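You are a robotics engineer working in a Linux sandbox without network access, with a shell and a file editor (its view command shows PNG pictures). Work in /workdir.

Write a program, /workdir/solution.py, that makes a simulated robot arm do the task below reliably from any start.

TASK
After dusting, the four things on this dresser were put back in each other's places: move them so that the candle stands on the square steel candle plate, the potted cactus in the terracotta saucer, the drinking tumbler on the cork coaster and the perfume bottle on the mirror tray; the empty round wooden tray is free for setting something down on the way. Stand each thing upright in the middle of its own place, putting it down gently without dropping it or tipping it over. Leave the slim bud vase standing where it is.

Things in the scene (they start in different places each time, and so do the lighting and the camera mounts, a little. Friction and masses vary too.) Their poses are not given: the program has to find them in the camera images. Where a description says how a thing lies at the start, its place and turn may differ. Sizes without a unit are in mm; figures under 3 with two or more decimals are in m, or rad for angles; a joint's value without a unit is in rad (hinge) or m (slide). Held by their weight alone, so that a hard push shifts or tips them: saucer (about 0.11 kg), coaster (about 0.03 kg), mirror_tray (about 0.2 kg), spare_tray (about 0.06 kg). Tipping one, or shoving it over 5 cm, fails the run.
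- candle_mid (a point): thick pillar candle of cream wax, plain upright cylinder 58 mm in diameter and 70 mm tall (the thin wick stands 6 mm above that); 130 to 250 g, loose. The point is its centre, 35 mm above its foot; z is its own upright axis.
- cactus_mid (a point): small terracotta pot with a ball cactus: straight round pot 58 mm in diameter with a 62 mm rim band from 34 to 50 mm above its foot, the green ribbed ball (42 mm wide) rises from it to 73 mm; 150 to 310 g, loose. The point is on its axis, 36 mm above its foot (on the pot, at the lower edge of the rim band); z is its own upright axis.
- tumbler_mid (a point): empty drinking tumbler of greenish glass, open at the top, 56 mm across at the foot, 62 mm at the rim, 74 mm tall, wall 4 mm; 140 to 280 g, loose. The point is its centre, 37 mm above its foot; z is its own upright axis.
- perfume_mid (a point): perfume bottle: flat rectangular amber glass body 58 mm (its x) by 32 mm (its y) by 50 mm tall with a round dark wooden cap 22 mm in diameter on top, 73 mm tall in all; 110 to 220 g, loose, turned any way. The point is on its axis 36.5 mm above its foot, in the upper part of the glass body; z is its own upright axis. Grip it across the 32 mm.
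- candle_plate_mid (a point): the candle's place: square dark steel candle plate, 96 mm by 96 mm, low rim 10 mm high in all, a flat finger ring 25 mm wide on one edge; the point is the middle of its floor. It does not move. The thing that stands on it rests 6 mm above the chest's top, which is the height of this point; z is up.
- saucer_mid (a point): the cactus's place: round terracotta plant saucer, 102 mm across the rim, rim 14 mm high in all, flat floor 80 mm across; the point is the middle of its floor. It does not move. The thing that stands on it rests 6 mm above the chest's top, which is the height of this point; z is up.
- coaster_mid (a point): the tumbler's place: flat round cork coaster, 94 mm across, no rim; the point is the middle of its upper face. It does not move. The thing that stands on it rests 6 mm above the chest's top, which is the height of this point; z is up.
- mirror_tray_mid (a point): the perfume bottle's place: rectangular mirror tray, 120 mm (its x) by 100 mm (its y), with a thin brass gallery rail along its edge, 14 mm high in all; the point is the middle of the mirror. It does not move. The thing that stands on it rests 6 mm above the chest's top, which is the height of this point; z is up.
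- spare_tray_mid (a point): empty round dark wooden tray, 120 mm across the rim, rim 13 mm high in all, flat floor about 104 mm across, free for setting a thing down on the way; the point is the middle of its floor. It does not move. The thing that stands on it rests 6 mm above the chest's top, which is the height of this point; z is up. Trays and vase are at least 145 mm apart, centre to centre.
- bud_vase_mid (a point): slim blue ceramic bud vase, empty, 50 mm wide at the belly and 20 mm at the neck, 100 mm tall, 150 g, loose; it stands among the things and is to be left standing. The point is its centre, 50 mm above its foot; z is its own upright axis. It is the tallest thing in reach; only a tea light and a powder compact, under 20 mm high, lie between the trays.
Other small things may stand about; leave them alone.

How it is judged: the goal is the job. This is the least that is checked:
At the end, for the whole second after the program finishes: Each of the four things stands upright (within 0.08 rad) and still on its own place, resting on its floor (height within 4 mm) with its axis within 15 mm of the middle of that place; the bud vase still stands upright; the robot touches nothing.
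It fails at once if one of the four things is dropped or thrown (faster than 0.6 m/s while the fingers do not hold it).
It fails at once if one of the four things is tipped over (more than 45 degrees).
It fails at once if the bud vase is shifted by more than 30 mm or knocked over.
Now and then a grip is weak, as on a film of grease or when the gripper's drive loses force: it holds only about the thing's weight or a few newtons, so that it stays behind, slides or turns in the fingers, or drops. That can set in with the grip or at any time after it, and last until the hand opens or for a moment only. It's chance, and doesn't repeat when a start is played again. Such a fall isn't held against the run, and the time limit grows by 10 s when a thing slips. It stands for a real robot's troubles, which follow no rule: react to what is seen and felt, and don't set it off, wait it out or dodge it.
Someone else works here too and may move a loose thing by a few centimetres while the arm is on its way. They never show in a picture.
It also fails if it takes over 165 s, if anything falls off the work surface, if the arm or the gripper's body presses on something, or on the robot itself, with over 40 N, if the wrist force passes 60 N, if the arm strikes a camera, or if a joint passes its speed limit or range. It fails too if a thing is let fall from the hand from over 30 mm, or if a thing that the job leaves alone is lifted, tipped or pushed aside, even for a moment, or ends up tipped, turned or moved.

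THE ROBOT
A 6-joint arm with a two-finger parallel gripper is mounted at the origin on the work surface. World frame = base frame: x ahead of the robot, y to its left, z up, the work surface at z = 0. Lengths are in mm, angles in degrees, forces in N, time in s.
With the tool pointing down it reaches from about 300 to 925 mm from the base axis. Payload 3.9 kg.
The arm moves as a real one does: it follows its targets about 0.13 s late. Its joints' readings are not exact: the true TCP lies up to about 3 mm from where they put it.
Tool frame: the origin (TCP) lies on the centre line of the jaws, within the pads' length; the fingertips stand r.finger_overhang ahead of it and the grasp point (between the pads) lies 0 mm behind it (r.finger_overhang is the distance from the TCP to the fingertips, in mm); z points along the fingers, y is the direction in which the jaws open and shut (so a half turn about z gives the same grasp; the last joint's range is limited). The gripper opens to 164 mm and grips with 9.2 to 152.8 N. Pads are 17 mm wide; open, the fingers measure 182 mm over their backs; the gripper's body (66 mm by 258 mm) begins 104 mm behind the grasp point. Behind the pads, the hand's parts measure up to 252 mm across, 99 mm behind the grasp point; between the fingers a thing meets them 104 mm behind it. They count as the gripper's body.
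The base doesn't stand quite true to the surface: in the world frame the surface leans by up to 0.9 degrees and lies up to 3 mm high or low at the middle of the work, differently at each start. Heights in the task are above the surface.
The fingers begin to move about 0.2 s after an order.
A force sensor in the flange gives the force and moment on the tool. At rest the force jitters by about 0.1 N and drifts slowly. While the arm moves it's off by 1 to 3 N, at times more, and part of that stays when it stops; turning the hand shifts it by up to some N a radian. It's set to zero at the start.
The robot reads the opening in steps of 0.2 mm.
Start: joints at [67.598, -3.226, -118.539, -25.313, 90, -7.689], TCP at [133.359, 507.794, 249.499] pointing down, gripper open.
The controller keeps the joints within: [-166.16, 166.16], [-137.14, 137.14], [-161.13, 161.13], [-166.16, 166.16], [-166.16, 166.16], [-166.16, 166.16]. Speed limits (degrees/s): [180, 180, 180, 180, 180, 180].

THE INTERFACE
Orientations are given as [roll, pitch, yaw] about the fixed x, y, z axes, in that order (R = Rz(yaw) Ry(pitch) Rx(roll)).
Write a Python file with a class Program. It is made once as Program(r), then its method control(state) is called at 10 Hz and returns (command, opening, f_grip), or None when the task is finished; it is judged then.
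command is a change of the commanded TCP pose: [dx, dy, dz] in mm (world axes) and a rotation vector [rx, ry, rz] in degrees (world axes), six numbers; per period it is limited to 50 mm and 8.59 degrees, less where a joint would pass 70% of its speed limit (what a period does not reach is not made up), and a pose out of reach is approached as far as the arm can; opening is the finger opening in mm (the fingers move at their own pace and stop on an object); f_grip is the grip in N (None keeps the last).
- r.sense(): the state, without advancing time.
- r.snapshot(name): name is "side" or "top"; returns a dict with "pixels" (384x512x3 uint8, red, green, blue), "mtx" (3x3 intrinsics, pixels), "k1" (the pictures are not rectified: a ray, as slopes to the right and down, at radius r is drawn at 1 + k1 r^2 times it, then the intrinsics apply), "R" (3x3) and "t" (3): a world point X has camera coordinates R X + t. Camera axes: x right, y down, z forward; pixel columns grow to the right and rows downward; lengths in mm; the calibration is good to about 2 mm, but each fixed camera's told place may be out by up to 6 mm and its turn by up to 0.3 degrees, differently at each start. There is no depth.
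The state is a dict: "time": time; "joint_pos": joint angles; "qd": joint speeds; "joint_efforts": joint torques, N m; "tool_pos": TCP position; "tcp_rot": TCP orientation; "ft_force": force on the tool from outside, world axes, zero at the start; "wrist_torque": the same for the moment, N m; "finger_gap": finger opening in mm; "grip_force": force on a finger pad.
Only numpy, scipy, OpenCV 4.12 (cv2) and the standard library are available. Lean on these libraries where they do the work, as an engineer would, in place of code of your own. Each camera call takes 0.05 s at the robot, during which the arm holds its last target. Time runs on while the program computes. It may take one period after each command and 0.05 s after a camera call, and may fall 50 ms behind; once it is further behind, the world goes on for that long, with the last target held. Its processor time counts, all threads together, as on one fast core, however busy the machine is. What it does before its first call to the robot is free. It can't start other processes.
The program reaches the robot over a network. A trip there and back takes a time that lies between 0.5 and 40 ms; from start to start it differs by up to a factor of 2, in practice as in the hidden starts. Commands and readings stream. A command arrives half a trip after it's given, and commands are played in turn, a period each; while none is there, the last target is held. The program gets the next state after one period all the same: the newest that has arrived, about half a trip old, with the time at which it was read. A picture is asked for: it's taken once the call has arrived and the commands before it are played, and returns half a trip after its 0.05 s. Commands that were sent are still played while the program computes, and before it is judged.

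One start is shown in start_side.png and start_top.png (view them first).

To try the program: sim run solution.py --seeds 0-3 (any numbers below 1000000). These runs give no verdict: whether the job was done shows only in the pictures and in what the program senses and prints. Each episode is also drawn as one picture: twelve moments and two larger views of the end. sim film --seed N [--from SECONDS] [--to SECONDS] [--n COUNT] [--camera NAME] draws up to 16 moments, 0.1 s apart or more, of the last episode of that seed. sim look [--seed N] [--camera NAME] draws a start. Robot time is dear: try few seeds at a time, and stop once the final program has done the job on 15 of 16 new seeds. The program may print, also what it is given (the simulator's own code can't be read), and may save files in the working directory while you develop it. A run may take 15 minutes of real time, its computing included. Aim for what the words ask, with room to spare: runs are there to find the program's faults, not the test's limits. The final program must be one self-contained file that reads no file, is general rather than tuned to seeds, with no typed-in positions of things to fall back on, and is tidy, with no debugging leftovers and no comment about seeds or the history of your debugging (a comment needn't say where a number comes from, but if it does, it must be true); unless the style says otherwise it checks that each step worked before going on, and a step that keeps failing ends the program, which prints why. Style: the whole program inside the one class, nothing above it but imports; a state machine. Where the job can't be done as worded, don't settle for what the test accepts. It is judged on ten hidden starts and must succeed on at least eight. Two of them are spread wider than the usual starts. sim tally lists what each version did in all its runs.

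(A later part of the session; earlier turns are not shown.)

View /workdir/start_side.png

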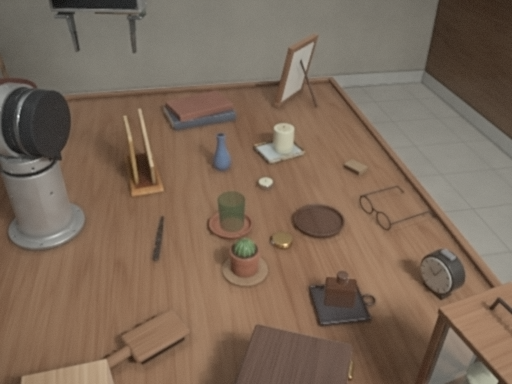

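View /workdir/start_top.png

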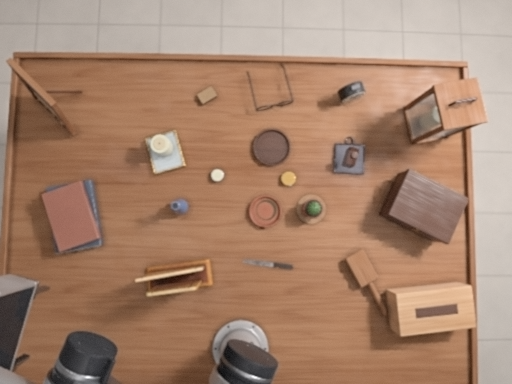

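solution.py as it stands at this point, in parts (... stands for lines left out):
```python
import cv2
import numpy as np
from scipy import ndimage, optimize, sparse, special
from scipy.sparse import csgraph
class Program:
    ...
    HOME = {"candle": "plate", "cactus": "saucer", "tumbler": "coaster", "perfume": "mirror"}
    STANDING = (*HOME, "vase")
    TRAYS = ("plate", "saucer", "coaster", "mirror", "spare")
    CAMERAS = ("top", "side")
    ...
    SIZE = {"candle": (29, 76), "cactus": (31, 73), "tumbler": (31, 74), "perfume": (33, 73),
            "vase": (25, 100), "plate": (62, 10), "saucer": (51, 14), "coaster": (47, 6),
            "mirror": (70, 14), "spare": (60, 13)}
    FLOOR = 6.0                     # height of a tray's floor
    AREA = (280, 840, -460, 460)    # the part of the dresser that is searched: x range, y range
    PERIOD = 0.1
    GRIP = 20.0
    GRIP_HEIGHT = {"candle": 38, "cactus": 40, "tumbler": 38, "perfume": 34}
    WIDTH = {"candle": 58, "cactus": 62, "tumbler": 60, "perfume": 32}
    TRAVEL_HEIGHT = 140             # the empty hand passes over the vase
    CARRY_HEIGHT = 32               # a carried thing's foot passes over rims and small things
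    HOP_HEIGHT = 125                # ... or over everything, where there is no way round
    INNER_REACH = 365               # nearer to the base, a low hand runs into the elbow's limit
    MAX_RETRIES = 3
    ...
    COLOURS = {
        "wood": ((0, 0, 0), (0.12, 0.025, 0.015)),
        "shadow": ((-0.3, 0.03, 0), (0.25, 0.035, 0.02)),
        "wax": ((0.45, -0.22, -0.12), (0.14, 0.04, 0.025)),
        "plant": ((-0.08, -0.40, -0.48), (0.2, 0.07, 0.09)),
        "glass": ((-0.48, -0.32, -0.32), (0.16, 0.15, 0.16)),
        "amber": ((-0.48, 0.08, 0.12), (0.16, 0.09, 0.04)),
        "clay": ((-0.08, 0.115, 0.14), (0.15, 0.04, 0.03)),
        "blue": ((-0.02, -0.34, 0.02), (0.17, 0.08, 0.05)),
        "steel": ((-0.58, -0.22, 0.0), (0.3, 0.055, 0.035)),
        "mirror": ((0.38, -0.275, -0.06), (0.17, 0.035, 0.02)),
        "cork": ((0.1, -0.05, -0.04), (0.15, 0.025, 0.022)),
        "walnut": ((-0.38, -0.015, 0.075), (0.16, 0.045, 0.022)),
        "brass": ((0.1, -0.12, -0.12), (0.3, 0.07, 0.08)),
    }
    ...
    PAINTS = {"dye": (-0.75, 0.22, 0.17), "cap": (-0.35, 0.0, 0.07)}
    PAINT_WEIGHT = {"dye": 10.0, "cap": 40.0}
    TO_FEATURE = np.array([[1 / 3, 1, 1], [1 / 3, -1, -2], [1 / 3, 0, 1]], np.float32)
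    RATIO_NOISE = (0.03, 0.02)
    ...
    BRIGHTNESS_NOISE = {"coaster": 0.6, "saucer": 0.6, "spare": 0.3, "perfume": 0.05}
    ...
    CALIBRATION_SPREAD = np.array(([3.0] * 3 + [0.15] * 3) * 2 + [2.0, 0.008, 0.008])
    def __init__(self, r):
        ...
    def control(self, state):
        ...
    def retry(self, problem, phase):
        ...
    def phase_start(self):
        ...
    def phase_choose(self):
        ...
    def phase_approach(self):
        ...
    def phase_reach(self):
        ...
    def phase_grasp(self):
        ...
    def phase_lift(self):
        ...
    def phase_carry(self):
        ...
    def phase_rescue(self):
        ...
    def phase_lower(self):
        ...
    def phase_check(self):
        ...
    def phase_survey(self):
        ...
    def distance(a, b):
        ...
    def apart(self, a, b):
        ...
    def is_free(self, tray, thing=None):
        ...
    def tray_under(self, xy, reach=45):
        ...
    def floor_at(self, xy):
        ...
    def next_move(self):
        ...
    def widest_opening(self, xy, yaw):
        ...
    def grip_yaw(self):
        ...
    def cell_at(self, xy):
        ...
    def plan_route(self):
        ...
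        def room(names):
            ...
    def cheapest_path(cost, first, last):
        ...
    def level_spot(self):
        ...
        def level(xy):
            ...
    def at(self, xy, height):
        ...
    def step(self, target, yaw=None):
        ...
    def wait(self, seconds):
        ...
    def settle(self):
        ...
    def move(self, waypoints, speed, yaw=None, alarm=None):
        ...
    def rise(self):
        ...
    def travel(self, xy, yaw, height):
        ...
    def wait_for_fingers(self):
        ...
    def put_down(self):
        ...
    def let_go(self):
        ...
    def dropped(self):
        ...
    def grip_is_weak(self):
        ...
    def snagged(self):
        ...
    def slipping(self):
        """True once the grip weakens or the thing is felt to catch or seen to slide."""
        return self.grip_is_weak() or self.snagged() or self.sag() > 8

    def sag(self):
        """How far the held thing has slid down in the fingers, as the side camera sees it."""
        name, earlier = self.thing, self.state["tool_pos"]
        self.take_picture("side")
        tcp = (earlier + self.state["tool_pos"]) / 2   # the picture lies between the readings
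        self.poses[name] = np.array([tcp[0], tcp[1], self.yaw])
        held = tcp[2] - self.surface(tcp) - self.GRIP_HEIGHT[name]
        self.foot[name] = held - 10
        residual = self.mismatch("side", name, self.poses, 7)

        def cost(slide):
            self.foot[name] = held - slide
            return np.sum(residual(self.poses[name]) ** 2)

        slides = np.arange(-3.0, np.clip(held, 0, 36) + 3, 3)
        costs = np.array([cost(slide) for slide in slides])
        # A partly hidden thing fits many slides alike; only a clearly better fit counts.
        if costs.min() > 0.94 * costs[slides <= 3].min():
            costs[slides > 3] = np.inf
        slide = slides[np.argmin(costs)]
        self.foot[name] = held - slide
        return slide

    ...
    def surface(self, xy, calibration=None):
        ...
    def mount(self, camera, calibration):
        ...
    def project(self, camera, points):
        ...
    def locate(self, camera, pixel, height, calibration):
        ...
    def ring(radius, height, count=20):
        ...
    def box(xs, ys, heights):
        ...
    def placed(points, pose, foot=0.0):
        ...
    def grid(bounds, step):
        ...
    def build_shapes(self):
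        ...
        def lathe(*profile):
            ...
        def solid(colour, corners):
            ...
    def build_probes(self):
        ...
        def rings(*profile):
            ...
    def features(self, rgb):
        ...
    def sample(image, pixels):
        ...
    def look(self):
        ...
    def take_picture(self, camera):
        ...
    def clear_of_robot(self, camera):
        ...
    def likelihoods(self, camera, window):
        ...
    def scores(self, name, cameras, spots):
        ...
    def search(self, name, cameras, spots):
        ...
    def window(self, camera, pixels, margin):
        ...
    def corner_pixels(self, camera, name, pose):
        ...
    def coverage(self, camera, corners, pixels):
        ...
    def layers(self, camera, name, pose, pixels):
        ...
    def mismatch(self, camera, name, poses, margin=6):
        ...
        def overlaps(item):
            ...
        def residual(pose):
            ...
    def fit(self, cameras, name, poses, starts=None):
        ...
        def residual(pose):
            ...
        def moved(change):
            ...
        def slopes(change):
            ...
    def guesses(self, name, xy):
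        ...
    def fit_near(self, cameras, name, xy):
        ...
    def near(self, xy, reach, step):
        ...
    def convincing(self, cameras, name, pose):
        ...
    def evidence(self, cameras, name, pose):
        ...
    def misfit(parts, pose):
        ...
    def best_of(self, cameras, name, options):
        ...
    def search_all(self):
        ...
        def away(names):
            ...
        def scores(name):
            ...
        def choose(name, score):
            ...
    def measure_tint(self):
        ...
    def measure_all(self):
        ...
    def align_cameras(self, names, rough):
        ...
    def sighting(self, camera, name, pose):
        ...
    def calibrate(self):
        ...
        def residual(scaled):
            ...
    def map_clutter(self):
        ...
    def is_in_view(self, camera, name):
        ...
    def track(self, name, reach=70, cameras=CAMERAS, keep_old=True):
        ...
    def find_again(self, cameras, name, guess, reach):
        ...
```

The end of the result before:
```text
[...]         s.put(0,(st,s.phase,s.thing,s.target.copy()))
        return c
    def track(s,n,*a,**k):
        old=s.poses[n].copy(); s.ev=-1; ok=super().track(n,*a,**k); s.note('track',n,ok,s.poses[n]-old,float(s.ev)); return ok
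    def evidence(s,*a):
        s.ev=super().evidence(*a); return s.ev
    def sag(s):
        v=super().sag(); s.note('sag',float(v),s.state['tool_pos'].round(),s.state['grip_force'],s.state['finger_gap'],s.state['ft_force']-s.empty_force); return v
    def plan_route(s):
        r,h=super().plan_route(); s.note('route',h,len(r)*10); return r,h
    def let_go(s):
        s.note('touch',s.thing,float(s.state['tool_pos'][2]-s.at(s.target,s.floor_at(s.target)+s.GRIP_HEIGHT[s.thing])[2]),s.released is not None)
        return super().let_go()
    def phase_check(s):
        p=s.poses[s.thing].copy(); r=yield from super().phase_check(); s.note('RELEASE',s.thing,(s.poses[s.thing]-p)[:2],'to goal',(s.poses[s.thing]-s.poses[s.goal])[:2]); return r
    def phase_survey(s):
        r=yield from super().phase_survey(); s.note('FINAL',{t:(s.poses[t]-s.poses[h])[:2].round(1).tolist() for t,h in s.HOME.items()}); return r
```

```bash
cd /workdir && python3 - <<'P'
s=open('solution.py').read()
old='''        name, earlier = self.thing, self.state["tool_pos"]
        self.take_picture("side")
        tcp = (earlier + self.state["tool_pos"]) / 2   # the picture lies between the readings
'''
new='''        name, tcp = self.thing, self.state["tool_pos"]   # the reading nearest in time to the picture
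        self.take_picture("side")
'''
assert old in s
s=s.replace(old,new)
old='self.snagged() or self.sag() > 8'
assert old in s
s=s.replace(old,'self.snagged() or self.sag() > 11')
open('solution.py','w').write(s)
P
sed -n 668,760p solution.py; awk 'length>110{print FILENAME": "FNR}' solution.py; python3 -m pyflakes solution.py 2>&1 | head
```

```bash
cd /workdir && sim run solution.py --seeds 100-103 2>&1 | tail -40
```

```text
        pixels = pixels.reshape(-1, 2)
        low = np.clip(pixels.min(axis=0) - margin, 0, size - 2).astype(int)
        high = np.clip(pixels.max(axis=0) + margin + 1, low + 2, size).astype(int)
        return slice(low[1], high[1]), slice(low[0], high[0])

    def corner_pixels(self, camera, name, pose):
        corners = np.vstack([part[2] for part in self.shapes[name]])
        return self.project(camera, self.placed(corners, pose, self.foot[name]))

    def coverage(self, camera, corners, pixels):
        """How much of each pixel a convex part covers, with the lens's blur."""
        hull = cv2.convexHull(self.project(camera, corners).astype(np.float32))[:, 0]
        edges = np.roll(hull, -1, axis=0) - hull
        length = np.linalg.norm(edges, axis=1)
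        keep = length > 0.05
        normals = edges[keep, ::-1] * np.float32((1, -1)) / length[keep, None]
        outside = normals @ pixels.T - (normals * hull[keep]).sum(axis=1)[:, None]
        return special.expit(-2.0 * outside.max(axis=0))

    def layers(self, camera, name, pose, pixels):
        """How much each of an item's parts hides of what lies behind it."""
        result = []
        for _, opacity, corners, cut in self.shapes[name]:
            cover = self.coverage(camera, self.placed(corners, pose, self.foot[name]), pixels)
            if cut is not None:
                cover *= 1 - self.coverage(camera, self.placed(cut, pose, self.foot[name]), pixels)
            result.append(opacity * cover)
        return result

    def mismatch(self, camera, name, poses, margin=6):
        """A function of the item's pose: the picture around it minus a drawing of the scene.

        The parts' colours are solved for each pose, so that it adapts to the lighting.
        """
        view = self.views[camera]
        eye = self.mount(camera, self.calibration)[1]

        def overlaps(item):
            other = self.window(camera, self.corner_pixels(camera, item, poses[item]), 2)
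            return all(a.start < b.stop and b.start < a.stop for a, b in zip(window, other))

        window = self.window(camera, self.corner_pixels(camera, name, poses[name]), margin)
        rows, columns = np.nonzero(view["clear"][window])
        pixels = np.float32([columns + window[1].start, rows + window[0].start]).T
        rgb = view["rgb"][window][rows, columns]
        seen = self.features(rgb)
        order = sorted(filter(overlaps, poses), key=lambda item: (
            item not in self.TRAYS, -np.linalg.norm(poses[item][:2] - eye[:2])))
        fixed = {item: self.layers(camera, item, poses[item], pixels) for item in order}
        # Every solid part has its own colour; the see-through layers of one item share theirs.
        keys = [("wood",)] + [(colour, item, 0 if opacity < 1 else number) for item in order
                              for number, (colour, opacity, _, _) in enumerate(self.shapes[item])]
        paints = list(dict.fromkeys(keys))
        sharing = np.array([[key == paint for key in keys] for paint in paints], float)
        usual = np.array([self.PAINTS.get(paint[0]) or self.COLOURS[paint[0]][0] for paint in paints])
        usual = view["wood"] * np.exp(usual @ np.linalg.inv(self.TO_FEATURE))
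        weights = np.diag([self.PAINT_WEIGHT.get(paint[0], 1.0) for paint in paints])
        noise = (self.BRIGHTNESS_NOISE.get(name, 0.15), *self.RATIO_NOISE)

        def residual(pose):
            fixed[name] = self.layers(camera, name, pose, pixels)
            covers = np.array([np.ones(len(pixels))] + [c for item in order for c in fixed[item]])
            covers[:-1] *= np.cumprod(1 - covers[:0:-1], axis=0)[::-1]
            covers = sharing @ covers
            colours = np.linalg.solve(covers @ covers.T + weights, covers @ rgb + weights @ usual)
            error = (self.features(covers.T @ colours) - seen) / noise
            size = (error ** 2).sum(axis=1, keepdims=True) + 1e-9
            return (error * np.sqrt(4 * np.log1p(size / 4) / size)).ravel()   # Cauchy loss

        return residual

    def fit(self, cameras, name, poses, starts=None):
        """Refines an item's pose, from the best of some starting poses."""
        parts = [self.mismatch(camera, name, poses) for camera in cameras]
        free = 3 if name in ("perfume", "plate", "mirror") else 2

        def residual(pose):
            return np.concatenate([part(pose) for part in parts])

        def moved(change):
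            return start + np.pad(change, (0, 3 - free))

        def slopes(change):
            here = residual(moved(change))
            return np.column_stack([(residual(moved(change + 0.3 * axis)) - here) / 0.3
                                    for axis in np.eye(free)])

        start = poses[name] if starts is None else min(starts, key=lambda p: np.sum(residual(p) ** 2))
        result = optimize.least_squares(lambda change: residual(moved(change)), np.zeros(free),
                                        slopes, x_scale=4.0, ftol=3e-4, max_nfev=12)
        return moved(result.x)

    def guesses(self, name, xy):
```

```text
seed 100: ran (100.02 s, 6.34 s of it while the program computed)
  peaks (forces smoothed over 0.04 s; joint_speed as a share of its limit): {'wrist_N': 11.39, 'joint_speed': 0.46}
  printed:
    Done: all four things stand on their own places.
seed 101: ran (90.52 s, 6.03 s of it while the program computed)
  peaks (forces smoothed over 0.04 s; joint_speed as a share of its limit): {'wrist_N': 14.34, 'joint_speed': 0.56}
  printed:
    Done: all four things stand on their own places.
seed 102: ran (88.23 s, 5.97 s of it while the program computed)
  peaks (forces smoothed over 0.04 s; joint_speed as a share of its limit): {'wrist_N': 10.76, 'joint_speed': 0.55}
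  printed:
    Done: all four things stand on their own places.
seed 103: ran (92.72 s, 7.12 s of it while the program computed)
  peaks (forces smoothed over 0.04 s; joint_speed as a share of its limit): {'wrist_N': 11.09, 'joint_speed': 0.3}
  printed:
    Done: all four things stand on their own places.
seed 100 drawn, picture: /workdir/pics/film_86_100.png
seed 101 drawn, picture: /workdir/pics/film_86_101.png
seed 102 drawn, picture: /workdir/pics/film_86_102.png
seed 103 drawn, picture: /workdir/pics/film_86_103.png
4 run
```

View /workdir/pics/film_86_100.png

View /workdir/pics/film_86_101.png

View /workdir/pics/film_86_102.png

View /workdir/pics/film_86_103.png

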